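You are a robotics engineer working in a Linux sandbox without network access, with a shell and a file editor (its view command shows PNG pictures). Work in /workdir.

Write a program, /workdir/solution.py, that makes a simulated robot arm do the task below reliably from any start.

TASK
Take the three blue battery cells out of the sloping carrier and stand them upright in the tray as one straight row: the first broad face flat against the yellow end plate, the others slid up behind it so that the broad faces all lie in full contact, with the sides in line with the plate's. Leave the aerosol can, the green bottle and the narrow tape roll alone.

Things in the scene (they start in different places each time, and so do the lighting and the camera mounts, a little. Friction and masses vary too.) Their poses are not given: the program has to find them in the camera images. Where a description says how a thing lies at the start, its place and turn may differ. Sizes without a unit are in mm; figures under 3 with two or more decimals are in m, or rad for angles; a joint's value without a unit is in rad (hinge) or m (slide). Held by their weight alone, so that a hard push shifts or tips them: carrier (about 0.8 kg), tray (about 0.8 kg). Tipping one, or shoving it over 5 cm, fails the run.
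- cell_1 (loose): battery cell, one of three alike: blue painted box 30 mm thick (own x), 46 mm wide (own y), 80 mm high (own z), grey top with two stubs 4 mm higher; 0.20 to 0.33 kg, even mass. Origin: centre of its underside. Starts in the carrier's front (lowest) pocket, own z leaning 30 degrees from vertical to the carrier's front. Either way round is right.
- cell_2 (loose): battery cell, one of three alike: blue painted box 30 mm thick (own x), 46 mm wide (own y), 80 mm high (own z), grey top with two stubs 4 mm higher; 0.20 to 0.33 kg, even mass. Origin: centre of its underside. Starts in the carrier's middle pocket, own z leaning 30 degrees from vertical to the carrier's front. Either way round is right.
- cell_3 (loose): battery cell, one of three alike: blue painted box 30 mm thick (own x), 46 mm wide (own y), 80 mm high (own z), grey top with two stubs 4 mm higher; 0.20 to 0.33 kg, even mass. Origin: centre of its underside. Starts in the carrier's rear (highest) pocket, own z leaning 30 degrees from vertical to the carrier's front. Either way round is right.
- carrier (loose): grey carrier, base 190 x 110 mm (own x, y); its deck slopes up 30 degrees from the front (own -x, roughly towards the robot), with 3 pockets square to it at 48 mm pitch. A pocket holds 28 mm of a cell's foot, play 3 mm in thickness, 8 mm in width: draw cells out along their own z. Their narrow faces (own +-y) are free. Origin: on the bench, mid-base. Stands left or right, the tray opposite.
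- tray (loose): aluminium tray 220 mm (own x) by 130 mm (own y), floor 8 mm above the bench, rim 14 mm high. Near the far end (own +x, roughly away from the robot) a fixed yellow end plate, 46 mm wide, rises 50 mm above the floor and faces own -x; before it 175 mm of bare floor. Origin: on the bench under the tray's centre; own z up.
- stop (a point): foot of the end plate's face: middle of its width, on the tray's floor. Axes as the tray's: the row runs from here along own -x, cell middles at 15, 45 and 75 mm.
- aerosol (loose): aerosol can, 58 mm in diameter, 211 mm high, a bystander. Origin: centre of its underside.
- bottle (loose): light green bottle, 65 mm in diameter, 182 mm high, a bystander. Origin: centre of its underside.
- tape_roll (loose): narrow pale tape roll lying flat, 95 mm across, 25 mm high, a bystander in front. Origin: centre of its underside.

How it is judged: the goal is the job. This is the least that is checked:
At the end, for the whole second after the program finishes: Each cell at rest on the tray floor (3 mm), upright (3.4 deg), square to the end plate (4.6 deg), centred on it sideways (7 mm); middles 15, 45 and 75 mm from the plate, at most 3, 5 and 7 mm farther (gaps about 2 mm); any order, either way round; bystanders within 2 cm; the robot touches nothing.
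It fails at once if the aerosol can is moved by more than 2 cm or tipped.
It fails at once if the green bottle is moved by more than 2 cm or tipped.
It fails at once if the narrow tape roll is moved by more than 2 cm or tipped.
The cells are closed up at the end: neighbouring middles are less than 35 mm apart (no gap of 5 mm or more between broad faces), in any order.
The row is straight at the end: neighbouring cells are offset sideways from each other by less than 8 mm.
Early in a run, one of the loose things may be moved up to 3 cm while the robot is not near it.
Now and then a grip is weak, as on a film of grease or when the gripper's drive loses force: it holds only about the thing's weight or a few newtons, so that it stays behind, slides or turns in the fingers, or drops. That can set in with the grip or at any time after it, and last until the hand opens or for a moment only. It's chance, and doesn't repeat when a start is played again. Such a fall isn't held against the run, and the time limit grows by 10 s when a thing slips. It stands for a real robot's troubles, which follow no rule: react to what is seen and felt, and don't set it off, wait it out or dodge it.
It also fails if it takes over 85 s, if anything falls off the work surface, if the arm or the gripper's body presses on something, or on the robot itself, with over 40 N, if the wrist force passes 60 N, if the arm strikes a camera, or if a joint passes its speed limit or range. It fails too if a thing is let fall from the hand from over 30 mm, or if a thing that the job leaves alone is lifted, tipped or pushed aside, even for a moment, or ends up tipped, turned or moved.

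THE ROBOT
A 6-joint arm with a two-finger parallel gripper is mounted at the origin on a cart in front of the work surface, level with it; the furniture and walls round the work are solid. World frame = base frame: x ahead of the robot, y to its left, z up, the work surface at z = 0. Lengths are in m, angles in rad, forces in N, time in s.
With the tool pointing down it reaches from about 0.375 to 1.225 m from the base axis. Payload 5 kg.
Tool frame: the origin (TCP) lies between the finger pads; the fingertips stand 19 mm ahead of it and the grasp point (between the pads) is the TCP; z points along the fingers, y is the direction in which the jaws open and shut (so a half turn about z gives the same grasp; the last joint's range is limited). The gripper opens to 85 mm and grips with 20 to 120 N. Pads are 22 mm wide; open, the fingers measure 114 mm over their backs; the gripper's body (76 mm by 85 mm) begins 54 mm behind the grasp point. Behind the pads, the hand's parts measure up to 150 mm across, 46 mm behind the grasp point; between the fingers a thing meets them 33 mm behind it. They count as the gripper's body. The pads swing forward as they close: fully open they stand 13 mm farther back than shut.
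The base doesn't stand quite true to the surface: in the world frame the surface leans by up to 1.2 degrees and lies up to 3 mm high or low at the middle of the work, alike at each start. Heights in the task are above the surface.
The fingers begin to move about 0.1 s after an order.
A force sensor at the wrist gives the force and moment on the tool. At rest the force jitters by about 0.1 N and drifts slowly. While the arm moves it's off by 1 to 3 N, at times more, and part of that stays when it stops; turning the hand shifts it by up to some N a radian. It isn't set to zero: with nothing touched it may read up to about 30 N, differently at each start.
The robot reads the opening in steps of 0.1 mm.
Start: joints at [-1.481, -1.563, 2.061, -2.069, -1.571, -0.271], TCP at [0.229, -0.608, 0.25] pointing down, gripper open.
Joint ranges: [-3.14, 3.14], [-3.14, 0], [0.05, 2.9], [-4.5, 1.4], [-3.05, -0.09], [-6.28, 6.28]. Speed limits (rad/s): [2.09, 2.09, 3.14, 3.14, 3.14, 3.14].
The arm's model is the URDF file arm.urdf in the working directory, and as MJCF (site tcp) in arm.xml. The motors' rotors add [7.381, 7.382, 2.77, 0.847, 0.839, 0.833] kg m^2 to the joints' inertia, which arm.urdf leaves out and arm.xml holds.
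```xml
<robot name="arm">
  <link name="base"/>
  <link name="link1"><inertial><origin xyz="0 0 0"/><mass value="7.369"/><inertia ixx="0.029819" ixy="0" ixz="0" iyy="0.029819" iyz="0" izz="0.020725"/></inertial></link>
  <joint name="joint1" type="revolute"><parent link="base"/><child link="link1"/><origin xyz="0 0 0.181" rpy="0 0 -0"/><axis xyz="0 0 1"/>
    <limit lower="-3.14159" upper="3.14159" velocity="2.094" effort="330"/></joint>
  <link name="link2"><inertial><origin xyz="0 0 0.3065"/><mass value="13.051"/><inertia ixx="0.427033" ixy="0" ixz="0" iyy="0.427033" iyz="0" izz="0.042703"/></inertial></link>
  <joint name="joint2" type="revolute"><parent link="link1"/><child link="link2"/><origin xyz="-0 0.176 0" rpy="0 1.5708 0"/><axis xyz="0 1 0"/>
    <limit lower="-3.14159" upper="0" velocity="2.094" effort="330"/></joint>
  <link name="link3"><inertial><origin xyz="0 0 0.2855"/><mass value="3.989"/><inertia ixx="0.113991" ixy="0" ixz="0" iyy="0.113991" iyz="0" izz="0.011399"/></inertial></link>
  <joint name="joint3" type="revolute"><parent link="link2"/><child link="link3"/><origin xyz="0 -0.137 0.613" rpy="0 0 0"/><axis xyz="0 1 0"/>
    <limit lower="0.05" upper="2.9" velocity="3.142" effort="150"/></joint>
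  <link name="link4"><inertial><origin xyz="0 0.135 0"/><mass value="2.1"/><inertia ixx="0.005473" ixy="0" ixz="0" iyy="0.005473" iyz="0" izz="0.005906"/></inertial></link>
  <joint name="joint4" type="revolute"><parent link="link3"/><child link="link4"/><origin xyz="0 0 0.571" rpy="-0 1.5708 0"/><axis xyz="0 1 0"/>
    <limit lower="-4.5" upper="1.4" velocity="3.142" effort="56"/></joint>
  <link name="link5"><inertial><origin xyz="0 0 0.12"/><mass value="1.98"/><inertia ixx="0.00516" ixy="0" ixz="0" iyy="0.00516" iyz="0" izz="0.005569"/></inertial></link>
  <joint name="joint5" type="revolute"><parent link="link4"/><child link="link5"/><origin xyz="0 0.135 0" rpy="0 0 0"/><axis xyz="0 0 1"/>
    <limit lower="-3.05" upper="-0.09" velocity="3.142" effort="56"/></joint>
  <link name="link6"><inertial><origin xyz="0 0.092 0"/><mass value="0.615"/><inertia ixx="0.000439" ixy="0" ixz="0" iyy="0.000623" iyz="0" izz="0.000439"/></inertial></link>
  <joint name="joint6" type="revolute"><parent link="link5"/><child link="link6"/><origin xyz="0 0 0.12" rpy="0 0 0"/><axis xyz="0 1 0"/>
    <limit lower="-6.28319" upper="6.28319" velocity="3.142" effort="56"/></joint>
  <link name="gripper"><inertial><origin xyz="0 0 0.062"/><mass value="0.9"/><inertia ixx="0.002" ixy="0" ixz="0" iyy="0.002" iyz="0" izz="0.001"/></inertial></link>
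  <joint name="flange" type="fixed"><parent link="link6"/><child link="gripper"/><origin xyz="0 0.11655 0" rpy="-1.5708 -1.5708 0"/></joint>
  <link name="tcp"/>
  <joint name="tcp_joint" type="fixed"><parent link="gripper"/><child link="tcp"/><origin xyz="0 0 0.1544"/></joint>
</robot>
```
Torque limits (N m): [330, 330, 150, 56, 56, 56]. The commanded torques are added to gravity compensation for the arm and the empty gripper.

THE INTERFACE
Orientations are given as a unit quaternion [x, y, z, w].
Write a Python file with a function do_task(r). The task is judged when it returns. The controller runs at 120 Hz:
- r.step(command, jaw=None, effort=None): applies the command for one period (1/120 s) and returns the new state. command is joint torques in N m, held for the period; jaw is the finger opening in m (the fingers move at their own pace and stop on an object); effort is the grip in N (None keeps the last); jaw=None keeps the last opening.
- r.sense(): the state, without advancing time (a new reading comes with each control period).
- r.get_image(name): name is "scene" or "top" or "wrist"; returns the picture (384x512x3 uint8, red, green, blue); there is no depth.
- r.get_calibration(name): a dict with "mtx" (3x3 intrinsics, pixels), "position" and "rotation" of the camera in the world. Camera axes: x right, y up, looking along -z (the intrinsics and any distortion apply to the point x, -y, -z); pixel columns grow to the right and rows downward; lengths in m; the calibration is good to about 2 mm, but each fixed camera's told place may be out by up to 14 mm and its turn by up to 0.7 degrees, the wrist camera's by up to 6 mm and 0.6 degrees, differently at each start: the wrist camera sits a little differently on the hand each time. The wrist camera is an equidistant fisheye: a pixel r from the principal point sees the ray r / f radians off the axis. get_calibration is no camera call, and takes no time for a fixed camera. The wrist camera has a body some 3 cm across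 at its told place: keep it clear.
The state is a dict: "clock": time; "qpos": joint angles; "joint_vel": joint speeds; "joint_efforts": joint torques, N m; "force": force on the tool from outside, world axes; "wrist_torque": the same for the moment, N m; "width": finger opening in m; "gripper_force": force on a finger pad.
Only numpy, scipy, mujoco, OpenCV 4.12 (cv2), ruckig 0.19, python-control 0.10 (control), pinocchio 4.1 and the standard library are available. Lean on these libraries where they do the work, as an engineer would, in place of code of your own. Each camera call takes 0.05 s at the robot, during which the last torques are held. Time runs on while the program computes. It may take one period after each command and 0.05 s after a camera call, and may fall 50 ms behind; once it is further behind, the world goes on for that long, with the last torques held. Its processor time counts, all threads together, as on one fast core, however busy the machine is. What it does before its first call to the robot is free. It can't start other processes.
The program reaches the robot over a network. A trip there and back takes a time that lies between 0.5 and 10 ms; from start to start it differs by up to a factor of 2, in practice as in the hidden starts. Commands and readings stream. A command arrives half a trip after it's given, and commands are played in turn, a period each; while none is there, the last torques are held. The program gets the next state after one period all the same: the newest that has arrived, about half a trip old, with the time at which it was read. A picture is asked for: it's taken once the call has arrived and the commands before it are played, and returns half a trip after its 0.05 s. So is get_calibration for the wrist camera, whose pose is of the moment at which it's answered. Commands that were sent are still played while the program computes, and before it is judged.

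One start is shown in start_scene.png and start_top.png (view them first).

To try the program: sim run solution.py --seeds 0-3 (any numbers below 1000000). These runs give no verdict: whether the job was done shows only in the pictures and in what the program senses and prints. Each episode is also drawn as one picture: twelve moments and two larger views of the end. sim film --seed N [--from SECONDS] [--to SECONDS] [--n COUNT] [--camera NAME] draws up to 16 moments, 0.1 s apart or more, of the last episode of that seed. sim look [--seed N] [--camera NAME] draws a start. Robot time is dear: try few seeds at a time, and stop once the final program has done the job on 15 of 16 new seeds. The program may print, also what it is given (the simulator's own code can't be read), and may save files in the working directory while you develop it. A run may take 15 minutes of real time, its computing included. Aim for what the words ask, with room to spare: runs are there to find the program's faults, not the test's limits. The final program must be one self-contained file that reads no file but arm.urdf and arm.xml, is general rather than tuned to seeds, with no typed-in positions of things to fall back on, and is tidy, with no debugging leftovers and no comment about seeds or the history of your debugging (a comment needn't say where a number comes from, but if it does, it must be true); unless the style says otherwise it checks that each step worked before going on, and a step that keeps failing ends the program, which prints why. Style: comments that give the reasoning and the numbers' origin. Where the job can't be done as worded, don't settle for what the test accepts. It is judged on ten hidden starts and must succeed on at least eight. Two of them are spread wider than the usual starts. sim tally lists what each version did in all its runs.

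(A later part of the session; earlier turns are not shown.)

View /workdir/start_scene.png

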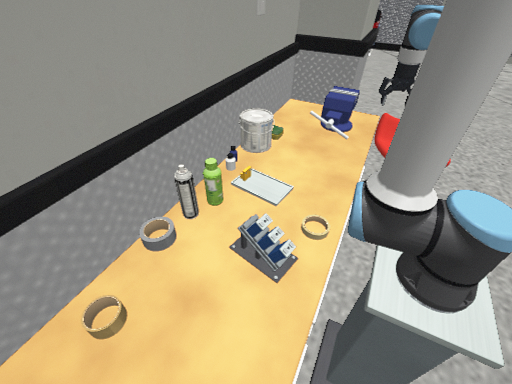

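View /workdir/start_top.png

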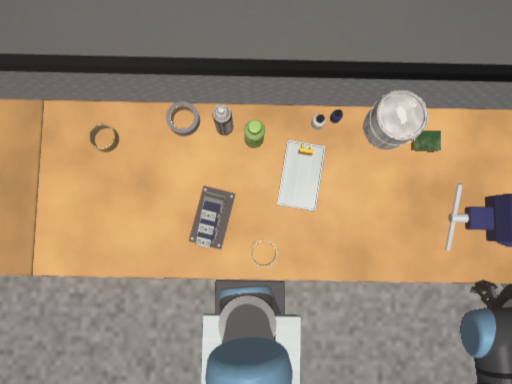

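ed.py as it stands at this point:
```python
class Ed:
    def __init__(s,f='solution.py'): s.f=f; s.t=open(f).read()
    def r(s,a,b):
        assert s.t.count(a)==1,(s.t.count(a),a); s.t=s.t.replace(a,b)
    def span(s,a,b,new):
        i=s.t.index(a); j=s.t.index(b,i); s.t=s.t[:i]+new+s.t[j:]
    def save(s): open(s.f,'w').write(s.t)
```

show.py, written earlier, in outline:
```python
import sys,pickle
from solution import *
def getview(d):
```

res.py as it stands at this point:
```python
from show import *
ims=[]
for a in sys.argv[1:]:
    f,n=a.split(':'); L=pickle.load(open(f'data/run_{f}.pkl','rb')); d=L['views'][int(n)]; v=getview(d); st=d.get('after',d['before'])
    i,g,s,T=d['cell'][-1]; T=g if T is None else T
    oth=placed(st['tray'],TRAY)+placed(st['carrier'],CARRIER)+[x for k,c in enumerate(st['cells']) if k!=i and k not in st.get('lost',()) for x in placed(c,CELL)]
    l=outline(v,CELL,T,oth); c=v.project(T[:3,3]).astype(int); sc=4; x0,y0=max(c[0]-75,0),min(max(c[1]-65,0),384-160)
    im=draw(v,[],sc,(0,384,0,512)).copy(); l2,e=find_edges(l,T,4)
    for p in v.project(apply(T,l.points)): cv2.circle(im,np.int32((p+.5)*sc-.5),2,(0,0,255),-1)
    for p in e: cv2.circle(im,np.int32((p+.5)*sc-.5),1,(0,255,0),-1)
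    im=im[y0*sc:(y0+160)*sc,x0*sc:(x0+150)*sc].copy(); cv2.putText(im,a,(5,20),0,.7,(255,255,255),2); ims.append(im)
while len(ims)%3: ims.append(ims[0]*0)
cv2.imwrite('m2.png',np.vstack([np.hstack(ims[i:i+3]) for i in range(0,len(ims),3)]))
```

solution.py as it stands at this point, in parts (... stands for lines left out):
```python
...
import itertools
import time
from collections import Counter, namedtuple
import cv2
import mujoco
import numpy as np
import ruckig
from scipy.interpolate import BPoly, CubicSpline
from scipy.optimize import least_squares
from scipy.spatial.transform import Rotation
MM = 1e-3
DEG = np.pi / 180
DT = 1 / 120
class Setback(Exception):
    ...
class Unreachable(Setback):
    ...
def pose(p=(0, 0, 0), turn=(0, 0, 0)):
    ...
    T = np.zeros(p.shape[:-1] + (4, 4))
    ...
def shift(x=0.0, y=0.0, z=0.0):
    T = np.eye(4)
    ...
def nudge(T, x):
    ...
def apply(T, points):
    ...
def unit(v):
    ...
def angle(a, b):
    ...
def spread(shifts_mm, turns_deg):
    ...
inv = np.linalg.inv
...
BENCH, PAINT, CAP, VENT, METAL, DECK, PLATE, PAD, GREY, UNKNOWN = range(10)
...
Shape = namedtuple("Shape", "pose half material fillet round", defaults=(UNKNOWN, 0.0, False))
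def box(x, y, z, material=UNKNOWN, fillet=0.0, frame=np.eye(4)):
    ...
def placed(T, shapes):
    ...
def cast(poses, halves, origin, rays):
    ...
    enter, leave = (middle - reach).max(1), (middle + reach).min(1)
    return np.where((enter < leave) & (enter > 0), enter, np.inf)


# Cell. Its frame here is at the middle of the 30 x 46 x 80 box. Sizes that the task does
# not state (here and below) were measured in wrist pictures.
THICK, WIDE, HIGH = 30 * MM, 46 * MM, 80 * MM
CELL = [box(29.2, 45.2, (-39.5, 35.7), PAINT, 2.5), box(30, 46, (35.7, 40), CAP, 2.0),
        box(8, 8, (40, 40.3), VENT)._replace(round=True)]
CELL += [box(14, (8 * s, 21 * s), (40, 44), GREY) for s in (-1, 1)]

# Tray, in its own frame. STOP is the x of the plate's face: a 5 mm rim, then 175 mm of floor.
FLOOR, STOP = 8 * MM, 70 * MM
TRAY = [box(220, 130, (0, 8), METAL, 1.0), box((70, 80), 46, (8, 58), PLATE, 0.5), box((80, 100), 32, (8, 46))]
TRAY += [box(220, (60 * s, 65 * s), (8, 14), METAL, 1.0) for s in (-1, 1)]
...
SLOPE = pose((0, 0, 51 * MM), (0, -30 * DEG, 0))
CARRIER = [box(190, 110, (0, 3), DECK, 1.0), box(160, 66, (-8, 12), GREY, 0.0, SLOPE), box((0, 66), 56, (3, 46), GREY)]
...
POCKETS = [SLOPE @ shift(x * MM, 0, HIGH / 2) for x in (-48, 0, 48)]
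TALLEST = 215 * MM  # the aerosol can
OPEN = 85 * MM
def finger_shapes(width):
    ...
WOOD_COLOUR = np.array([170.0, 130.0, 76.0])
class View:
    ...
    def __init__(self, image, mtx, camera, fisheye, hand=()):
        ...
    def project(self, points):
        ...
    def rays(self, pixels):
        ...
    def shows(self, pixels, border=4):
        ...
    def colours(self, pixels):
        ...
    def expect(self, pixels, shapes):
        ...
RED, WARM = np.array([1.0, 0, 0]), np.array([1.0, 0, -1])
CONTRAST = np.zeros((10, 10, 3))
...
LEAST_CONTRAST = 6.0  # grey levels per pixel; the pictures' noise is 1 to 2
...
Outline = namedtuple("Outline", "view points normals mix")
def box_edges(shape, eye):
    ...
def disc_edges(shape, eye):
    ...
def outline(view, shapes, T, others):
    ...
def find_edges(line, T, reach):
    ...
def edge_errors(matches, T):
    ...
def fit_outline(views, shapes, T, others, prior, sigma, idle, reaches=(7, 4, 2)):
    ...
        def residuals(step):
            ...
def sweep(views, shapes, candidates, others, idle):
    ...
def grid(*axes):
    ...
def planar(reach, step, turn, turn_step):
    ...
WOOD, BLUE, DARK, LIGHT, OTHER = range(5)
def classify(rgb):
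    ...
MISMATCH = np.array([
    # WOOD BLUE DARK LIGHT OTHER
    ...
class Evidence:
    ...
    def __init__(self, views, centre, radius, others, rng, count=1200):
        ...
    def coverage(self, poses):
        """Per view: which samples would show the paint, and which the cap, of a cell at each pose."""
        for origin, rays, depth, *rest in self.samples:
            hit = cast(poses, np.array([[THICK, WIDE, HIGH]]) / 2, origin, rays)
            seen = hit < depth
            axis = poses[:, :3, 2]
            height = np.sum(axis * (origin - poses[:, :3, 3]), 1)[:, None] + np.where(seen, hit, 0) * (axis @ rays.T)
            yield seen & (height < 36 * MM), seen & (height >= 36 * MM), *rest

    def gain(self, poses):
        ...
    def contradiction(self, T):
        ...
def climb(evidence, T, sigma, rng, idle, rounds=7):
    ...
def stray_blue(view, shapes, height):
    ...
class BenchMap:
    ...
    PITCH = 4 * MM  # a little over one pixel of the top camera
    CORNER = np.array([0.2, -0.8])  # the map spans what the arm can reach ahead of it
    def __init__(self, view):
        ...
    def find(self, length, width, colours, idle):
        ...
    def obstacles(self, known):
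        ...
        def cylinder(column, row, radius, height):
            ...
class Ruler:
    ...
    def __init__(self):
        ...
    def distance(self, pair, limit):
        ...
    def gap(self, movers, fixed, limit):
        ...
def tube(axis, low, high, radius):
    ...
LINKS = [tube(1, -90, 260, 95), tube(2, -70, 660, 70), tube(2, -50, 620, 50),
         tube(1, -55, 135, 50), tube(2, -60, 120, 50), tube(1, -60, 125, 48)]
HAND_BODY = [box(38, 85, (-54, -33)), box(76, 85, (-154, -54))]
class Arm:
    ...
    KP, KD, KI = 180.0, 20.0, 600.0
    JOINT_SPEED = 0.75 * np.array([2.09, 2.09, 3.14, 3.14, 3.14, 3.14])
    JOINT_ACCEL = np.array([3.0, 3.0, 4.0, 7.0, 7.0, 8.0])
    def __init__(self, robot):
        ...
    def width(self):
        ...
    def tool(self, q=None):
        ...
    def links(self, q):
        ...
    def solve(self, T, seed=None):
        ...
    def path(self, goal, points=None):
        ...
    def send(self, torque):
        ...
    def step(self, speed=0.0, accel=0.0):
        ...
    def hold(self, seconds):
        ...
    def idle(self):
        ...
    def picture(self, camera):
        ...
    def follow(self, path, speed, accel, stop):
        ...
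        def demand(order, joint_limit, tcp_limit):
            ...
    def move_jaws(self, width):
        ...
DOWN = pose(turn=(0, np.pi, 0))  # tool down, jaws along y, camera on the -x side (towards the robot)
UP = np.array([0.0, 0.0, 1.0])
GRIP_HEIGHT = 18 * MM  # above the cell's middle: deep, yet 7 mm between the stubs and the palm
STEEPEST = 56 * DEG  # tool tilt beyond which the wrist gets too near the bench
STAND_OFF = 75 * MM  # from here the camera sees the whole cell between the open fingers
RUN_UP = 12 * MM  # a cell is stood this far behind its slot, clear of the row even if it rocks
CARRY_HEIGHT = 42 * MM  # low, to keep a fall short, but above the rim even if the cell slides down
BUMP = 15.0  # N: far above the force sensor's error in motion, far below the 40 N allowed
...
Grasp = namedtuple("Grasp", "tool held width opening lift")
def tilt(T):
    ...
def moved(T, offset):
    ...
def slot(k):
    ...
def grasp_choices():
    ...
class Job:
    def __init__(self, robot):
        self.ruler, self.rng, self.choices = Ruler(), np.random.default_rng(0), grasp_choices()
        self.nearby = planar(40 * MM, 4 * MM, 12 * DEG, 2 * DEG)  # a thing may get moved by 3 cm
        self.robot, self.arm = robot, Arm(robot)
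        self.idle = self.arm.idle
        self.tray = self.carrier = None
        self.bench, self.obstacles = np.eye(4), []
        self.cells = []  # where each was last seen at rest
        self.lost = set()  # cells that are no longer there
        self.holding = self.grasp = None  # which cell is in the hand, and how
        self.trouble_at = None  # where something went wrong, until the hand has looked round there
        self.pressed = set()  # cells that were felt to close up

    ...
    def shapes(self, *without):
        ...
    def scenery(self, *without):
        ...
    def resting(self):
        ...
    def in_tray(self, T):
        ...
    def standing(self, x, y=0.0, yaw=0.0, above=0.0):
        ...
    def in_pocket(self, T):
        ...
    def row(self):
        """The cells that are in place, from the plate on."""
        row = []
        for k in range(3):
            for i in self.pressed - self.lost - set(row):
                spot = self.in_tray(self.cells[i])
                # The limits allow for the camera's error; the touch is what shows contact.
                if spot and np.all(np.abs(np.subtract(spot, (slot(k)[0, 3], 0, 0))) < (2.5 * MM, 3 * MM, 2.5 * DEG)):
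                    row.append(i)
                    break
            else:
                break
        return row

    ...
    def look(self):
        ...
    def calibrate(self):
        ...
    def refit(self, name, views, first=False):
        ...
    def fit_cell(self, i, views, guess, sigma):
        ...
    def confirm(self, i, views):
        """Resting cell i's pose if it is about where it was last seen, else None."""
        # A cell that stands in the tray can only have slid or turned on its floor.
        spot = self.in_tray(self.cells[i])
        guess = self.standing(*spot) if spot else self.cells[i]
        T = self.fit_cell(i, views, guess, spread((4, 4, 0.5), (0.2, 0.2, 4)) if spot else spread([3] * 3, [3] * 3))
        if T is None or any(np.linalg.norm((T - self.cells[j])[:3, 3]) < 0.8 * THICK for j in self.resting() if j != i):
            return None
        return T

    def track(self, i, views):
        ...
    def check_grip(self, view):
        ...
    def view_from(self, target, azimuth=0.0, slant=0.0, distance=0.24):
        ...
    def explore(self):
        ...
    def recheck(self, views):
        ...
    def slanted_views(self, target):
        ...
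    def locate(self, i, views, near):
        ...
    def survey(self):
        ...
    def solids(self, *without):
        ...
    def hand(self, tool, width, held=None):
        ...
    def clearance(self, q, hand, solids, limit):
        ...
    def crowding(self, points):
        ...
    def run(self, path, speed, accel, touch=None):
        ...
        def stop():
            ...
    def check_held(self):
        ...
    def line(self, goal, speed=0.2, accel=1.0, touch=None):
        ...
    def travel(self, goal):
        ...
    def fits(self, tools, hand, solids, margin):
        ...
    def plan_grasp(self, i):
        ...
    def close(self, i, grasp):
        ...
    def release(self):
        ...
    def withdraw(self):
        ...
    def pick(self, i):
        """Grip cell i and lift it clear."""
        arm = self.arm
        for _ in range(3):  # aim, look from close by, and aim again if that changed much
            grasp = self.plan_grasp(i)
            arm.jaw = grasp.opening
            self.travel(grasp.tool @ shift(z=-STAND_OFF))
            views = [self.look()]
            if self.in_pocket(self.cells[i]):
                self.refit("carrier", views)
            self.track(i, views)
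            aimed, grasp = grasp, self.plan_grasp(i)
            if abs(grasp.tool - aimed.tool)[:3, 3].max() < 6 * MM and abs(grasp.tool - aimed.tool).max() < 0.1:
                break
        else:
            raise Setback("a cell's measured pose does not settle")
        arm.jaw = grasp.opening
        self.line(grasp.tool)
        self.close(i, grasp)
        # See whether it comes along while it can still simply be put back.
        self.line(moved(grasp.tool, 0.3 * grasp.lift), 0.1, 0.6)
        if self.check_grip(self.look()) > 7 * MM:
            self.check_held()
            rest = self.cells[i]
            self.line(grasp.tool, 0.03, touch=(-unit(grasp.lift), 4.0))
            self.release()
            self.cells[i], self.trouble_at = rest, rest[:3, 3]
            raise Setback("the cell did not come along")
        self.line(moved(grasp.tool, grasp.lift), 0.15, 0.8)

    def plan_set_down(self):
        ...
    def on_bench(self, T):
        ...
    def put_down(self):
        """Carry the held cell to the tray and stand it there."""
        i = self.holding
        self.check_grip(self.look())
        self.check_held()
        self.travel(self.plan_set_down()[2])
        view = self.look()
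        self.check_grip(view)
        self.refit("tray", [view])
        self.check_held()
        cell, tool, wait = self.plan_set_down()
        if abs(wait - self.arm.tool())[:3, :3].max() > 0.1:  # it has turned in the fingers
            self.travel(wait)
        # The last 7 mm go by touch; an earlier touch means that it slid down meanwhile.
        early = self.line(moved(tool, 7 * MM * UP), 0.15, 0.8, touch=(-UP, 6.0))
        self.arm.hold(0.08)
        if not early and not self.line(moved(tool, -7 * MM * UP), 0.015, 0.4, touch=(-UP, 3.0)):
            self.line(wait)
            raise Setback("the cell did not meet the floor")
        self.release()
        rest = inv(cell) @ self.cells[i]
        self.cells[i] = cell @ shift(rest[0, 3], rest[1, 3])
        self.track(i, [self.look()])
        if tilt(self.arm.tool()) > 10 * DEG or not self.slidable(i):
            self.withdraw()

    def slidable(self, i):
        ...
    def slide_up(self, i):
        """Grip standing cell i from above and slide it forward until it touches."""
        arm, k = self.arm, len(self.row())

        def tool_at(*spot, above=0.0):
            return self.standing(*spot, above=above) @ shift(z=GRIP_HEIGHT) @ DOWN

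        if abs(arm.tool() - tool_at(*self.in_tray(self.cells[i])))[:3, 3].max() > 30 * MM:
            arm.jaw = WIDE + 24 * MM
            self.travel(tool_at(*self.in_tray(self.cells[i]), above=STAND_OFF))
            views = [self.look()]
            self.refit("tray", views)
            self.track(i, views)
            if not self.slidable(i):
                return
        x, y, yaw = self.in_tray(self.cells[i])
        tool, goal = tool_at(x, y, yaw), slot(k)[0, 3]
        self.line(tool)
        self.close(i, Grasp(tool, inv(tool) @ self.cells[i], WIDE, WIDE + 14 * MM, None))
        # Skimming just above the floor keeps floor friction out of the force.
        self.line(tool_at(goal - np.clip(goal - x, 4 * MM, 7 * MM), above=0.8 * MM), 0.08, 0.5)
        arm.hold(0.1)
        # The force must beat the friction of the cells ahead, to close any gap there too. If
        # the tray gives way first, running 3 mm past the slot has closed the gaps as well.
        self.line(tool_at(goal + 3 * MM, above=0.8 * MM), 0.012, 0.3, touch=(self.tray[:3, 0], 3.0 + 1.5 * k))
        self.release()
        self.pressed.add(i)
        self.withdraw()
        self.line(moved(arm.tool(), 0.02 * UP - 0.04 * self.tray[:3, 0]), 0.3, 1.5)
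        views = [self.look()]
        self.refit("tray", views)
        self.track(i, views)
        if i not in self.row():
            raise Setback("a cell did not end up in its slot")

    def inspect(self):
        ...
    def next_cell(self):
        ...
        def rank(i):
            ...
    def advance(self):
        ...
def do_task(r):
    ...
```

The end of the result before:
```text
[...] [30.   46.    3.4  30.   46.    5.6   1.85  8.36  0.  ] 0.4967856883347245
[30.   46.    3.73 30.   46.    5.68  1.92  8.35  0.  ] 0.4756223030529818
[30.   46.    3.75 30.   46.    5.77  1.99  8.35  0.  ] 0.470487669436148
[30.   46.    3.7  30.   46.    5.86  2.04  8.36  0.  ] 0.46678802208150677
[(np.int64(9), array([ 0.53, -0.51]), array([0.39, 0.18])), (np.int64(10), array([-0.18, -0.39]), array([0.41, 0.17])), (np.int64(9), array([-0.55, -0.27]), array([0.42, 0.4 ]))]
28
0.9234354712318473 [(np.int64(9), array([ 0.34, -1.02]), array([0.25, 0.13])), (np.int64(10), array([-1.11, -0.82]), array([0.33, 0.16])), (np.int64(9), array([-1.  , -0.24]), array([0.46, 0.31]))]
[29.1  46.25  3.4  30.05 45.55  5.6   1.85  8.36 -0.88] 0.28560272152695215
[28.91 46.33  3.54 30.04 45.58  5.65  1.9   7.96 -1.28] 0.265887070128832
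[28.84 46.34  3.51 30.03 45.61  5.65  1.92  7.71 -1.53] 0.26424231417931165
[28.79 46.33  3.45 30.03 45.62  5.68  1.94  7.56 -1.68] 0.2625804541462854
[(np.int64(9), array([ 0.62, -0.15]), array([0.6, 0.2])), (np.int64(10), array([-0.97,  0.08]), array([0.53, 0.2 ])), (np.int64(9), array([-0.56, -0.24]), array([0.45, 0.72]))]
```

```bash
cd /workdir; python - <<'E'
from ed import Ed
e=Ed()
e.r("box(29.2, 45.2, (-39.5, 35.7), PAINT, 2.5), box(30, 46, (35.7, 40), CAP, 2.0),\n        box(8, 8,","box(30, 46, (-40, 35), PAINT, 3.5), box(30, 46, (34.2, 40), CAP, 2.0),\n        box(8.3, 8.3,")
e.r("seen & (height < 36 * MM), seen & (height >= 36 * MM)","seen & (height < 35 * MM), seen & (height >= 35 * MM)")
e.span("        # A cell that stands in the tray can only","        if T is None or any(","""        guess, sigma = self.cells[i], spread([3] * 3, [3] * 3)
        seat = min(self.carrier @ np.array(POCKETS), key=lambda P: np.linalg.norm((P - guess)[:3, 3]))
        if spot := self.in_tray(guess):  # it can only have slid or turned on the floor
            guess, sigma = self.standing(*spot), spread((4, 4, 0.5), (0.2, 0.2, 4))
        elif self.in_pocket(guess) and abs((inv(seat) @ guess)[2, 3]) < 4 * MM:  # it has only the pocket's play
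            guess, sigma = seat, spread((1.5, 3, 0.7), (0.7, 1.5, 2))
        T = self.fit_cell(i, views, guess, sigma)
""")
e.r("(2.5 * MM, 3 * MM, 2.5 * DEG)","(2 * MM, 2 * MM, 2 * DEG)")
e.t=e.t.replace("above=0.8 * MM","above=MM")
e.span("        # The force must beat","        self.release()\n        self.pressed.add","""        # The force must beat the friction of the cells ahead, to close any gap there too. On a
        # slick bench the tray gives way first, at 1 to 2 N; going 2 mm past the slot, twice the
        # camera's error, then makes sure of contact and hardly shifts the tray.
        self.line(tool_at(goal + 2 * MM, above=MM), 0.012, 0.3, touch=(self.tray[:3, 0], 3.0 + 1.5 * k))
""")
e.r("# cells that were felt to close up","# cells that were pushed home")
e.r("the touch is what shows contact","the push is what made the contact")
e.save()
E
cat > replay.py <<'E'
from show import *
def mkjob(st,d):
    j=Job.__new__(Job); j.idle=lambda:None; j.rng=np.random.default_rng(0); j.tray,j.carrier=st['tray'],st['carrier']; j.cells=list(st['cells']); j.lost=set(st['lost']); j.holding=st['holding']
    j.obstacles=[Shape(*s) for s in st['obst']]; j.mount=d['mount']; j.bench=st['bench']; j.pressed=set(st['pressed']); j.ruler=Ruler(); j.choices=grasp_choices(); j.nearby=planar(40*MM,4*MM,12*DEG,2*DEG)
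    class R:
        def sense(s): return dict(qpos=st['q'],force=np.zeros(3),width=.07)
    j.arm=Arm(R()); j.grasp=Grasp(None,st['held'],.046,.07,None); return j
def fmt(T): return 'None' if T is None else f"{(T[:3,3]*1e3).round(1)}{(Rotation.from_matrix(T[:3,:3]).as_rotvec()/DEG).round(1)}"
if __name__=='__main__':
  for f in sys.argv[1:]:
    L=pickle.load(open(f'data/run_{f}.pkl','rb'))
    for n,d in enumerate(L['views']):
        st=d.get('after',d['before'])
        for i,g,s,T in d.get('cell',[]):
            j=mkjob(st,d); v=getview(d)
            if j.holding==i:
                r=j.check_grip(v); print(n,'held',round(r*1e3,1),fmt(j.grasp.held@DOWN))
            else:
                T=j.confirm(i,[v]); print(n,i,'    ',fmt(None if T is None else inv(j.carrier@POCKETS[i] if j.in_pocket(T) else j.tray)@T))
E
python replay.py 60626 22464
```

```text
2 0      [-1.2  0.4 -0.1][-0.  -0.8 -0. ]
3 held 4.9 [-4.4  0.8 12.9][ -0.3 -16.9  -0.3]
4 held 0.7 [-4.   0.5 12.9][ -0.  -16.3  -0.3]
5 held 1.3 [-3.7  0.2 12.4][  0.1 -16.3  -0.1]
6 0      [44.2 -0.2 47.7][-0.  -0.4 -0.7]
7 0      [43.9 -0.3 47.8][-0.  -0.2 -0.9]
8 0      [54.5 -0.3 47.7][ 0.  -0.1 -0.4]
9 1      [-0.6  2.8  0. ][-0.1 -0.4  0.2]
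10 held 2.0 [ 0.7  0.2 16.1][ 0.  -0.1  0. ]
11 held 3.1 [ 0.9  0.1 15.8][-0.1 -0.1 -0.1]
12 held 1.3 [ 0.5  0.1 16.5][ 0.1  0.1 -0.1]
13 1      [14.9  0.2 48. ][ 0.1 -0.2 -1. ]
14 1      [25.3 -0.3 47.8][ 0.  -0.1 -0.1]
15 2      [-0.6 -1.1 -0. ][-0.2 -0.2  0.2]
16 held 6.4 [ 1.2  0.4 12. ][-0.3 -4.7 -0.1]
17 2      [-2.8 -0.8 -0.5][-0.3 -0.9  0.5]
18 2      [-0.5 -0.5  0.2][-0.2 -0.2  0.4]
19 held 1.8 [ 0.6  0.2 16.3][-0.  -0.2  0.1]
20 held 3.1 [ 0.8  0.1 16.1][-0.1 -0.1  0. ]
21 held 1.6 [ 0.6  0.1 16.3][ 0.1 -0.  -0. ]
22 2      [-15.2   0.1  48. ][ 0.1 -0.2 -1.5]
23 2      [-4.7 -0.3 47.8][ 0.  -0.1 -0.5]
24 0      [54.7 -0.2 47.9][ 0.  -0.   0.8]
24 1      [24.4 -0.2 47.9][ 0.  -0.   0.1]
24 2      [-5.8 -0.2 47.9][ 0.  -0.   0.2]
2 0      [-0.7  2.3 -0.3][-0.3 -0.2  0. ]
3 held 1.6 [ 0.2  0.  16.4][ 0.1 -0.7 -0. ]
4 held 2.3 [ 0.3 -0.  15.8][-0.  -1.  -0.1]
5 held 1.8 [ 0.2  0.  16. ][ 0.1 -0.9 -0.1]
6 0      [44.8  0.2 48.1][ 0.  -0.2 -0.3]
7 0      [53.6  1.  47.8][ 0.  -0.2 -1.9]
8 1      [-1.   0.2 -0.1][-0.3  0.1  0.2]
9 held 3.0 [ 1.1  0.  15.1][ 0.1 -0.4 -0.1]
10 held 2.8 [ 1.2 -0.  14.8][-0.  -0.6 -0.2]
11 held 1.7 [ 1.1 -0.  15. ][ 0.1 -0.5 -0.2]
12 1      [14.7  0.3 48. ][ 0.  -0.2 -1.2]
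13 1      [25.1  0.2 47.8][ 0.  -0.2 -0.2]
14 2      [-0.8  1.8  0.1][-0.2 -0.   0.4]
15 held 2.6 [ 0.8 -0.2 15.4][ 0.5 -0.9 -0. ]
16 held 2.6 [ 0.9 -0.3 15.3][ 0.5 -0.7  0. ]
17 held 1.8 [ 0.8 -0.3 15.6][ 0.7 -0.6  0.2]
18 2      [-15.2  -0.   47.8][ 0.1 -0.2 -1.4]
19 2      [-4.9  0.  47.8][ 0.  -0.2 -0.1]
20 0      [55.1  0.5 48. ][ 0.1 -0.  -0.2]
20 1      [24.8 -0.3 48. ][ 0.1 -0.   0.1]
20 2      [-5.2 -0.3 47.9][ 0.1 -0.1  0.2]
```

```bash
cd /workdir; cat > stage.py <<'E'

# staged mishaps: {n-th put_down: (frame, x, y, yaw, rotvec of tilt in deg, support height)}
_pd=Job.put_down; CNT=[0]
def staged(self):
    CNT[0]+=1; st=STAGES.get(CNT[0])
    if st is None: return _pd(self)
    fr,x,y,yaw,rv,z=st; side=np.sign(self.carrier[1,3]-self.tray[1,3])
    F={'tray':self.tray,'carrier':self.carrier,'mid':shift(.56,(self.tray[1,3]+self.carrier[1,3])/2,self.tray[2,3])}[fr]
    C=F@pose((x,y*side,0),(0,0,yaw*DEG))@pose(turn=np.array(rv)*DEG*(side,1,1))
    C=moved(C,UP*(z+.004+abs(C[2,:3])@np.array([.015,.023,.04])))
    T=C@inv(self.grasp.held); self.travel(moved(T,.03*UP)); self.line(T)
    i=self.holding; self.arm.move_jaws(OPEN); self.arm.hold(.3); self.holding=None; self.line(moved(T,.075*UP)); self.holding=i; self.arm.move_jaws(0.)
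    say('STAGED',st); self.check_held()
Job.put_down=staged
E
mk(){ (cat solution.py harness.py; echo "STAGES=$2"; cat stage.py) > $1; }
mk s1.py "{1:('mid',0,0,0,(0,35,0),0)}"; mk s2.py "{2:('mid',0.02,0,20,(38,0,0),0)}";  mk s3.py "{2:('tray',-0.04,0.0,0,(-42,0,0),.008)}"
(sim run s1.py --seeds 5 >o1; sim run s2.py --seeds 6 > o2; sim run s3.py --seeds 7 > o3); cat o1 o2 o3 | grep -v "refit.*True"
```

```text
seed 5: ran (67.21 s, 0.55 s of it while the program computed)
  peaks (forces smoothed over 0.04 s; joint_speed as a share of its limit): {'wrist_N': 11.07, 'joint_speed': 0.75}
  printed:
      4.88 pick 0
      6.26  cell 0  [2] 0.97 0.02 [-0.6  0.8 -0.1][-0.1 -0.4 -0. ] 
      7.33  closed 45.3 67 [-0.  0. 18.][-0. -0. -0.]
      7.94  cell 0 held [3] 0.98 0.02 [-0.3  0.3  1.3][ 0.1 -0.4 -0. ] 
     12.89 STAGED ('mid', 0, 0, 0, (0, 35, 0), 0)
    At 12.9 s: the cell slipped out of the fingers.
     12.89 survey
     14.82  cell 0  [4] 0.09 -1.00 FAIL 
     14.87  cell 1  [4] 1.00 0.03 [-2.8  0.7  0.4][ 0.3 -1.   0.5] 
     14.91  cell 2  [4] 0.96 0.02 [-2.8 -0.7  0.3][ 0.3 -0.8  0.6] 
     17.67 locate 0
     18.26  cell 0  [4, 5, 6] 0.99 0.08 [-2.2  0.3 -0.1][-0.4  3.5  2.8] tray:[  24.4 -175.5   14.6][-11.2  88.3  11.5]
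     18.67  cell 0  [4, 5, 6] 1.00 0.08 [-0.  0.  0.][-0.   0.1  0.1] tray:[  25.5 -175.1   13.8][-11.3  88.7  11.9]
     18.76  cell 1  [4, 5, 6] 0.99 0.04 [-1.6  2.3  1.7][ 0.3 -1.1  0.3] 
     18.89  cell 2  [4, 5, 6] 0.99 0.03 [-1.8  1.5  2. ][ 0.3 -0.9  0.3] 
     18.89 pick 0
     20.21  cell 0  [7] 1.00 0.04 [ 1.4 -0.  -0.2][-0.   0.  -0.4] tray:[  25.4 -175.2   12.3][-11.6  88.7  11.5]
     21.25  closed 45.0 67 [15.6  0.  11.4][-0. 75.  0.]
     21.88  cell 0 held [8] 0.84 0.05 [-0.6  0.1 -0.1][ 0.1 -1.7  0. ] 
     22.42 put_down
     22.68  cell 0 held [9] 0.83 0.03 [0. 0. 0.][ 0.  -0.1  0. ] 
     24.19  cell 0 held [10] 0.94 0.03 [-0.1 -0.   0. ][-0. -0.  0.] 
     25.34  touch True [-1.7  0.1  5.5] [-44.5   0.1  24.7][ 0. 90.  0.]
     25.81  cell 0  [11] 1.00 0.06 [ 1.6 -0.4  0.1][-0.4 -1.  -0.7] tray:[-44.9  -0.3  23.1][-0.8 89.  -0.2]
     26.31 pick 0
     27.21  cell 0  [12] 0.96 0.04 [ 0.6  0.1 -0.2][-0.   0.4  0.5] tray:[-45.1  -0.2  22.4][-0.4 89.4  0.2]
     28.25  closed 45.1 67 [12.1  0.  15.1][ 0. 60. -0.]
     28.90  cell 0 held [13] 0.96 0.04 [ 0.1  0.  -0.4][ 0.  -0.8  0. ] 
     29.43 put_down
     29.62  cell 0 held [14] 0.96 0.02 [-0. -0.  0.][ 0.  -0.1  0. ] 
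     31.76  cell 0 held [15] 0.95 0.03 [-0.6  0.1  0.1][ 0.  -0.7 -0. ] 
     33.33  touch True [0.4 0.  1.2] [43.4  0.  49.7][ 0.  -0.2 -0. ]
     33.80  cell 0  [16] 1.00 0.03 [-0.9 -0.6  0.4][ 0.1  0.  -1.8] tray:[42.5 -0.6 48.4][ 0.1  0.  -1.8]
     34.30 slide_up 0
     36.07  cell 0  [17] 1.00 0.07 [-0.4  0.1 -0.1][ 0.1 -0.1  0.8] tray:[42.1 -0.5 47.9][ 0.1 -0.1 -1. ]
     37.10  closed 45.3 67 [-0.   0.  18.1][-0.1 -0.1 -0. ]
     38.36  touch True [-1.2  0.2 -0.9] [55.4  0.  48.4][-0.  0.  0.]
     39.98  cell 0  [18] 1.00 0.09 [-0.5  0.1 -0.3][ 0.1 -0.1 -0.1] tray:[54.9  0.2 47.7][ 0.1 -0.1 -0.1]
     39.98 pick 1
     41.58  cell 1  [19] 0.97 0.00 [-0.8  2.  -0. ][-0.2 -0.1  0. ] 
     42.62  closed 45.3 67 [ 0.  0. 18.][-0.  0.  0.]
     43.24  cell 1 held [20] 1.00 0.02 [-0.5  0.2  1.5][ 0.1 -0.4  0. ] 
     43.77 put_down
     44.08  cell 1 held [21] 1.00 0.02 [-0.1 -0.   0.2][ 0.1 -0.1  0.1] 
     45.94  cell 1 held [22] 1.00 0.02 [ 0.1 -0.  -0.1][-0.   0.1 -0.1] 
     47.36  touch True [-0.1  0.3  2.4] [14.   0.1 49.2][ 0.  -0.1  0. ]
     47.83  cell 1  [23] 1.00 0.07 [-0.6 -0.4  0.1][ 0.2 -0.   0.5] tray:[13.5 -0.3 48.1][ 0.2 -0.   0.5]
     47.83 slide_up 1
     48.28  closed 45.3 67 [ 0.  -0.  17.9][-0.2 -0.  -0. ]
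     49.58  touch False [-2.1 -0.2 -0.2] [26.  -0.1 48.9][-0.   0.1  0. ]
     51.21  cell 1  [24] 1.00 0.06 [-0.6 -0.5 -0.2][ 0.1 -0.1 -0.2] tray:[25.4 -0.5 47.8][ 0.1 -0.1 -0.2]
     51.21 pick 2
     52.74  cell 2  [25] 1.00 0.01 [-0.6  1.   0. ][-0.1  0.   0. ] 
     53.79  closed 45.3 67 [ 0.  0. 18.][ 0.  0. -0.]
     54.41  cell 2 held [26] 1.00 0.03 [-0.6  0.2  1.7][ 0.  -0.3 -0.1] 
     54.94 put_down
     55.24  cell 2 held [27] 1.00 0.03 [ 0.1 -0.   0.2][ 0.  -0.2  0.1] 
     57.82  cell 2 held [28] 0.99 0.05 [-0.1  0.   0.1][0.  0.1 0. ] 
     60.48  touch True [-0.  -0.1  2.7] [-15.6   0.2  54.5][ 0.  -0.2  0. ]
     60.96  cell 2  [29] 0.99 0.02 [-0.3 -0.5 -0. ][0.2 0.  0.3] tray:[-15.9  -0.3  48. ][0.2 0.  0.3]
     60.96 slide_up 2
     61.47  closed 45.3 67 [-0.  0. 18.][-0.2  0.   0. ]
     62.75  touch False [-2.   0.7  0.1] [-4.4  0.  48.5][-0.   0.2  0. ]
     64.36  cell 2  [30] 1.00 0.05 [-0.  -0.2 -0.2][ 0.1 -0.1 -0.5] tray:[-4.5 -0.2 47.8][ 0.1 -0.1 -0.5]
     64.36 inspect
     65.62  cell 0  [31] 1.00 0.08 [ 0.1  0.2 -0.1][ 0.  -0.   1.1] tray:[55.1  0.3 47.9][ 0. -0.  1.]
     65.65  cell 1  [31] 1.00 0.04 [-0.5  0.1 -0.1][ 0.  -0.   0.2] tray:[24.9 -0.5 47.9][ 0. -0.  0.]
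     65.69  cell 2  [31] 1.00 0.02 [-0.7  0.  -0.1][ 0.  -0.   0.9] tray:[-5.2 -0.1 47.9][ 0.  -0.   0.4]
    The row is finished after 65.7 s.
    data/run_1066.pkl
seed 5 drawn, picture: /workdir/pics/film_9_5.png
1 run
seed 6: ran (54.59 s, 0.45 s of it while the program computed)
  peaks (forces smoothed over 0.04 s; joint_speed as a share of its limit): {'wrist_N': 8.86, 'joint_speed': 0.75}
  printed:
      4.45 pick 0
      5.80  cell 0  [2] 0.96 0.00 [-0.5 -1.8  0. ][ 0.  -0.6 -0.4] 
      6.83  closed 45.3 67 [-0.  0. 18.][ 0. -0.  0.]
      7.45  cell 0 held [3] 1.00 0.01 [-0.5  0.2  1.5][ 0.1 -0.4  0.2] 
      7.98 put_down
      8.18  cell 0 held [4] 0.89 0.01 [-0.2 -0.1  0.5][ 0.1 -0.1  0.1] 
     10.81  cell 0 held [5] 1.00 0.02 [ 0.2  0.  -0.6][-0.1  0.2  0.1] 
     12.51  touch True [0.3 0.2 3.1] [43.8 -0.3 49.7][-0.  -0.1  0. ]
     12.99  cell 0  [6] 0.85 0.03 [-1.  -0.1 -0.1][-0.  -0.3 -0.1] tray:[42.8 -0.4 47.9][-0.  -0.3 -0.1]
     12.99 slide_up 0
     13.42  closed 45.3 67 [-0.   0.  18.1][ 0.  -0.3  0. ]
     14.60  touch True [-0.7  0.7 -0.2] [55.3  0.1 48.8][ 0.  -0.2 -0. ]
     16.08  cell 0  [7] 1.00 0.05 [-0.9  0.  -0.4][-0.  -0.2 -0.4] tray:[54.4  0.1 47.6][-0.  -0.2 -0.4]
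     16.08 pick 1
     17.59  cell 1  [8] 0.99 0.03 [-0.8  1.2  0.2][ 0.1 -0.5 -0. ] 
     18.62  closed 45.3 66 [-0.  0. 18.][ 0.  0. -0.]
     19.22  cell 1 held [9] 1.00 0.02 [-0.6  0.2  1.9][ 0.1 -0.6  0. ] 
     24.58 STAGED ('mid', 0.02, 0, 20, (38, 0, 0), 0)
    At 24.6 s: the cell slipped out of the fingers.
     24.58 survey
     26.39  cell 0  [10] 0.99 0.12 [-0.3 -0.1 -0. ][ 0.  -0.1  0.8] tray:[54.1  0.  48. ][ 0.  -0.1  0.4]
     26.44  cell 1  [10] 0.10 -1.00 FAIL 
     26.48  cell 2  [10] 1.00 0.04 [-2.8  1.   0.8][-0.3 -1.  -0.4] 
     27.53  cell 0  [11] 1.00 0.09 [-0.4  0.1 -0. ][-0.   0.  -0.4] tray:[53.8  0.2 48. ][-0.  0.  0.]
     29.82 locate 1
     30.27  cell 1  [11, 12, 13] 1.00 0.09 [-0.4 -0.4  0.9][-0.5  0.7  0.6] tray:[-23.2 213.3  41.3][-0.  -0.9 23. ]
     30.59  cell 0  [11, 12] 1.00 0.07 [ 0.6  0.3 -0.1][ 0.1 -0.2  0. ] tray:[54.4  0.4 47.9][ 0.1 -0.2  0.1]
     30.72  cell 1  [11, 12, 13] 1.00 0.07 [-0. -0.  0.][-0. -0.  0.] tray:[-23.1 212.9  39.9][-0.1 -0.6 23.1]
     30.77  cell 2  [12, 13] 0.99 0.05 [-1.6  0.3  1.4][-0.4 -1.3 -0.1] 
     30.77 pick 1
     31.90  cell 1  [14] 1.00 0.04 [ 0.7  0.6 -2.4][-0.   0.2  0.1] tray:[-22.7 213.8  37.5][-0.1 -0.4 23.2]
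     32.94  closed 45.3 67 [ 0. -0. 18.][0. 0. 0.]
     33.55  cell 1 held [15] 0.95 0.02 [-0.3  0.3  0.5][-0.  0.  0.] 
     34.08 put_down
     34.27  cell 1 held [16] 0.95 0.04 [ 0.  0. -0.][0. 0. 0.] 
     35.54  cell 1 held [17] 0.96 0.06 [-0.1 -0.   0.3][ 0. -0. -0.] 
     37.01  touch True [-0.   0.3  3.2] [13.7 -0.3 48.2][-0.  -0.1 -0. ]
     37.48  cell 1  [18] 0.98 0.05 [-0.6  0.1 -0.2][ 0.  -0.1  0. ] tray:[13.1 -0.2 47.8][ 0.  -0.1  0. ]
     37.48 slide_up 1
     37.92  closed 45.3 67 [ 0.   0.  18.2][-0.  -0.1 -0. ]
     39.17  touch True [-1.8  0.7  0.5] [25.8  0.1 48.5][-0. -0. -0.]
     40.68  cell 1  [19] 1.00 0.04 [-0.5  0.2 -0.3][-0.  -0.2 -0.3] tray:[25.3  0.3 47.7][-0.  -0.2 -0.3]
     40.68 pick 2
     42.14  cell 2  [20] 1.00 0.06 [-0.7  0.8  0.1][ 0.1 -0.2 -0.3] 
     43.17  closed 45.3 67 [ 0.  0. 18.][ 0.  0. -0.]
     43.77  cell 2 held [21] 1.00 0.01 [-0.7  0.2  2. ][ 0.1 -0.6  0.1] 
     44.31 put_down
     44.49  cell 2 held [22] 1.00 0.01 [-0.1 -0.   0. ][-0.   0.1  0.1] 
     46.86  cell 2 held [23] 1.00 0.04 [ 0.   0.  -0.2][-0.   0.1  0.1] 
     48.12  touch True [-0.2  0.4  2.7] [-16.1  -0.3  49. ][-0.  -0.1  0. ]
     48.58  cell 2  [24] 0.99 0.04 [-0.6  0.1 -0. ][ 0.  -0.1 -0.1] tray:[-16.7  -0.2  48. ][ 0.  -0.1 -0.1]
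     48.58 slide_up 2
     49.04  closed 45.3 67 [ 0. -0. 18.][-0.  -0.1 -0. ]
     50.34  touch False [-2.6  0.2  0.5] [-4.4  0.1 48.5][-0.   0.1 -0. ]
     51.84  cell 2  [25] 1.00 0.05 [-0.1  0.1 -0.2][-0.  -0.1 -0.2] tray:[-4.5  0.2 47.8][-0.  -0.1 -0.2]
     51.84 inspect
     52.97  refit carrier [26] False 0.00 [0. 0. 0.][0. 0. 0.]
     53.01  cell 0  [26] 1.00 0.11 [ 0.9 -0.4 -0. ][ 0.   0.  -0.3] tray:[55.2  0.  48. ][ 0.   0.  -0.2]
     53.04  cell 1  [26] 1.00 0.00 [-0.1 -0.4 -0.1][-0.   0.   0.2] tray:[25.2 -0.1 47.9][-0.   0.  -0.1]
     53.08  cell 2  [26] 1.00 0.05 [-0.2 -0.3 -0.1][ 0.  -0.   0.4] tray:[-4.8 -0.2 47.9][ 0.  -0.   0.2]
    The row is finished after 53.1 s.
    data/run_70814.pkl
seed 6 drawn, picture: /workdir/pics/film_10_6.png
1 run
seed 7: ran (67.28 s, 0.46 s of it while the program computed)
  peaks (forces smoothed over 0.04 s; joint_speed as a share of its limit): {'wrist_N': 26.77, 'joint_speed': 0.75}
  printed:
      4.94 pick 0
      6.52  cell 0  [2] 1.00 0.01 [-0.6 -0.7  0. ][ 0.  -0.6 -0.2] 
      7.71  closed 45.3 67 [ 0.  0. 18.][ 0.  0. -0.]
      8.49  cell 0 held [3] 1.00 0.01 [-0.6  0.1  1.3][ 0.2 -0.3  0. ] 
      9.10 put_down
      9.41  cell 0 held [4] 1.00 0.01 [-0.2 -0.1  0.3][ 0.  -0.   0.1] 
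     12.15  cell 0 held [5] 1.00 0.01 [ 0.1 -0.  -0.2][-0.   0.1  0.1] 
     13.43  touch True [-0.7 -0.7  3.1] [-44.   -0.3  48.4][-0.  -0.1 -0. ]
     13.91  cell 0  [6] 0.81 0.03 [-1.9  0.1 -0.6][-0.  -0.3 -0.7] tray:[-46.   -0.2  47.4][-0.  -0.3 -0.7]
     13.91 slide_up 0
     14.40  closed 45.3 67 [-0.   0.  18.6][ 0.  -0.3  0. ]
     16.50  touch True [-0.1 -0.4  5.5] [54.1 -0.3 49.5][-0.1 -0.4 -0. ]
     18.12  cell 0  [7] 1.00 0.05 [ 0.1  0.5 -0.4][-0.  -0.2  0.1] tray:[54.3  0.2 47.6][-0.  -0.2  0.1]
     18.12 pick 1
     19.88  cell 1  [8] 1.00 0.01 [-0.8  0.3  0. ][ 0.  -0.4 -0.1] 
     21.00  closed 45.3 67 [ 0. -0. 18.][ 0. -0. -0.]
     21.75  cell 1 held [9] 1.00 0.03 [-0.8  0.1  1.9][ 0.1 -0.6  0.1] 
     27.40 STAGED ('tray', -0.04, 0.0, 0, (-42, 0, 0), 0.008)
    At 27.4 s: the cell slipped out of the fingers.
     27.40 survey
     29.14  cell 0  [10] 1.00 0.11 [ 0.2  0.1 -0.1][-0.  -0.2 -0. ] tray:[54.5  0.4 47.9][-0.  -0.2  0.1]
     29.18  cell 1  [10] 0.00 -1.00 FAIL 
     29.23  cell 2  [10] 0.94 0.08 [-0.5  1.2 -0. ][-0.  -0.4  0.2] 
     30.10  cell 0  [11] 1.00 0.12 [-1.  -0.2 -0. ][ 0.  -0.   0.2] tray:[53.5  0.2 48. ][ 0.  -0.   0.2]
     30.13  cell 2  [11] 0.94 0.05 [-0.3  1.  -0. ][-0.1 -0.3  0.1] 
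     31.58  cell 1  [12] 0.12 -1.00 FAIL 
     31.62  cell 2  [12] 1.00 0.02 [-2.8 -2.   0.1][ 0.1 -1.  -0.2] 
     34.27 locate 1
     34.77  cell 1  [12, 13, 14] 0.96 0.09 [-0.9  1.2 -1. ][ 2.2 -1.2  4.5] tray:[-37.7  34.9  48.8][ -1.3   0.2 179.4]
     35.12  cell 0  [13, 14] 0.99 0.09 [ 1.1 -0.   0.1][-0.1 -0.2  0.2] tray:[54.5  0.2 48.1][-0.1 -0.2  0.5]
     35.20  cell 1  [13, 14] 1.00 0.12 [-1.2  1.3 -0.2][-0.1 -0.2  1. ] tray:[-38.9  36.2  47.8][-0.1 -0.2  0.5]
     35.23  cell 2  [12] 1.00 0.00 [-4.8 -1.9  0.2][ 0.2 -1.3 -0.2] 
     35.23 pick 1
     36.56  cell 1  [15] 0.97 0.09 [-0.7 -0.1 -0.4][-0.  -0.3 -0.6] tray:[-39.6  36.1  47.6][-0.  -0.3 -0.1]
     37.60  closed 45.3 67 [ 0. -0. 18.][ 0. -0. -0.]
     38.22  cell 1 held [16] 0.97 0.01 [ 0.2  0.  -1.8][ 0.  -0.3  0.2] 
     38.75 put_down
     39.04  cell 1 held [17] 0.98 0.05 [ 0.1  0.  -0.2][0.1 0.  0.1] 
     39.88  cell 1 held [18] 0.96 0.05 [-0.   0.   0.1][ 0. -0. -0.] 
     42.23  touch True [ 0.2 -0.4  2.2] [-44.2  -0.2  47.8][  0.1  -0.1 -90. ]
     42.71  cell 1  [19] 0.99 0.04 [ 0.3  1.  -0.6][-0.2  0.2 -0.1] tray:[-45.2   0.1  47.4][-0.3 -0.  89.9]
     43.21 pick 1
     43.76  cell 1  [20] 1.00 0.06 [-0.2 -0.1 -0.2][-0.1  0.2  0.2] tray:[-45.1  -0.1  47.8][-0.2  0.1 90.1]
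     44.79  closed 45.3 67 [ 0.  0. 18.][  0.   0. 180.]
     45.42  cell 1 held [21] 0.98 0.04 [-0.  -0.2 -1.1][-0.2  0.1  0.2] 
     45.95 put_down
     46.23  cell 1 held [22] 0.98 0.01 [-0. -0. -0.][-0.1  0.   0.1] 
     47.62  cell 1 held [23] 0.96 0.03 [0.2 0.  0.5][-0.1  0.1  0. ] 
     49.05  touch True [-0.  -0.2  3. ] [13.9 -0.2 48.7][   0.2   -0.1 -180. ]
     49.52  cell 1  [24] 0.99 0.08 [-1.   0.1 -0.1][-0.  -0.2  0.1] tray:[12.9 -0.1 47.9][-0.  -0.2  0.1]
     49.52 slide_up 1
     49.98  closed 45.3 67 [ 0.  -0.  18.1][ 0.  -0.2  0. ]
     51.28  touch False [-1.7  0.1  0. ] [26.   0.  48.5][-0.  -0.1 -0. ]
     52.92  cell 1  [25] 1.00 0.08 [-0.8  0.7 -0.2][-0.  -0.1  0.2] tray:[25.3  0.7 47.8][-0.  -0.1  0.2]
     52.92 pick 2
     54.56  cell 2  [26] 0.99 0.02 [-0.7 -1.4  0. ][ 0.1 -0.2 -0. ] 
     55.63  closed 45.3 67 [-0.  0. 18.][ 0. -0. -0.]
     56.24  cell 2 held [27] 1.00 0.03 [-1.1  0.1  2.1][ 0.2 -0.6  0. ] 
     56.77 put_down
     57.11  cell 2 held [28] 1.00 0.05 [-0.1 -0.   0.2][0. 0. 0.] 
     59.44  cell 2 held [29] 1.00 0.06 [ 0.1 -0.  -0.2][-0.1  0.1 -0. ] 
     60.70  touch True [-0.4  0.4  2.7] [-15.9  -0.3  49. ][-0.  -0.1  0. ]
     61.18  cell 2  [30] 1.00 0.04 [-0.9  0.2 -0.2][ 0.  -0.1 -0.6] tray:[-16.9  -0.1  47.8][ 0.  -0.1 -0.6]
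     61.18 slide_up 2
     61.66  closed 45.3 67 [ 0.  -0.  18.2][-0.  -0.1 -0. ]
     62.96  touch False [-3.  -0.6  1. ] [-4.3  0.1 48.4][-0.  0. -0.]
     64.47  cell 2  [31] 1.00 0.06 [-0.2  0.4 -0.2][-0.  -0.1  0.1] tray:[-4.6  0.5 47.8][-0.  -0.1  0.1]
     64.47 inspect
     65.63  refit carrier [32] False 0.00 [-0. -0.  0.][-0. -0. -0.]
     65.67  cell 0  [32] 1.00 0.11 [ 0.5  0.4 -0. ][-0.  -0.  -0.4] tray:[55.   0.6 48. ][-0.  -0.   0.1]
     65.72  cell 1  [32] 1.00 0.07 [-0.3  0.3 -0. ][-0. -0.  0.] tray:[24.9  1.  48. ][-0.  -0.   0.2]
     65.76  cell 2  [32] 1.00 0.05 [-0.4  0.2 -0.1][-0.  -0.1 -0. ] tray:[-4.9  0.7 47.9][-0.  -0.1  0.1]
    The row is finished after 65.8 s.
    data/run_28610.pkl
seed 7 drawn, picture: /workdir/pics/film_11_7.png
1 run
```

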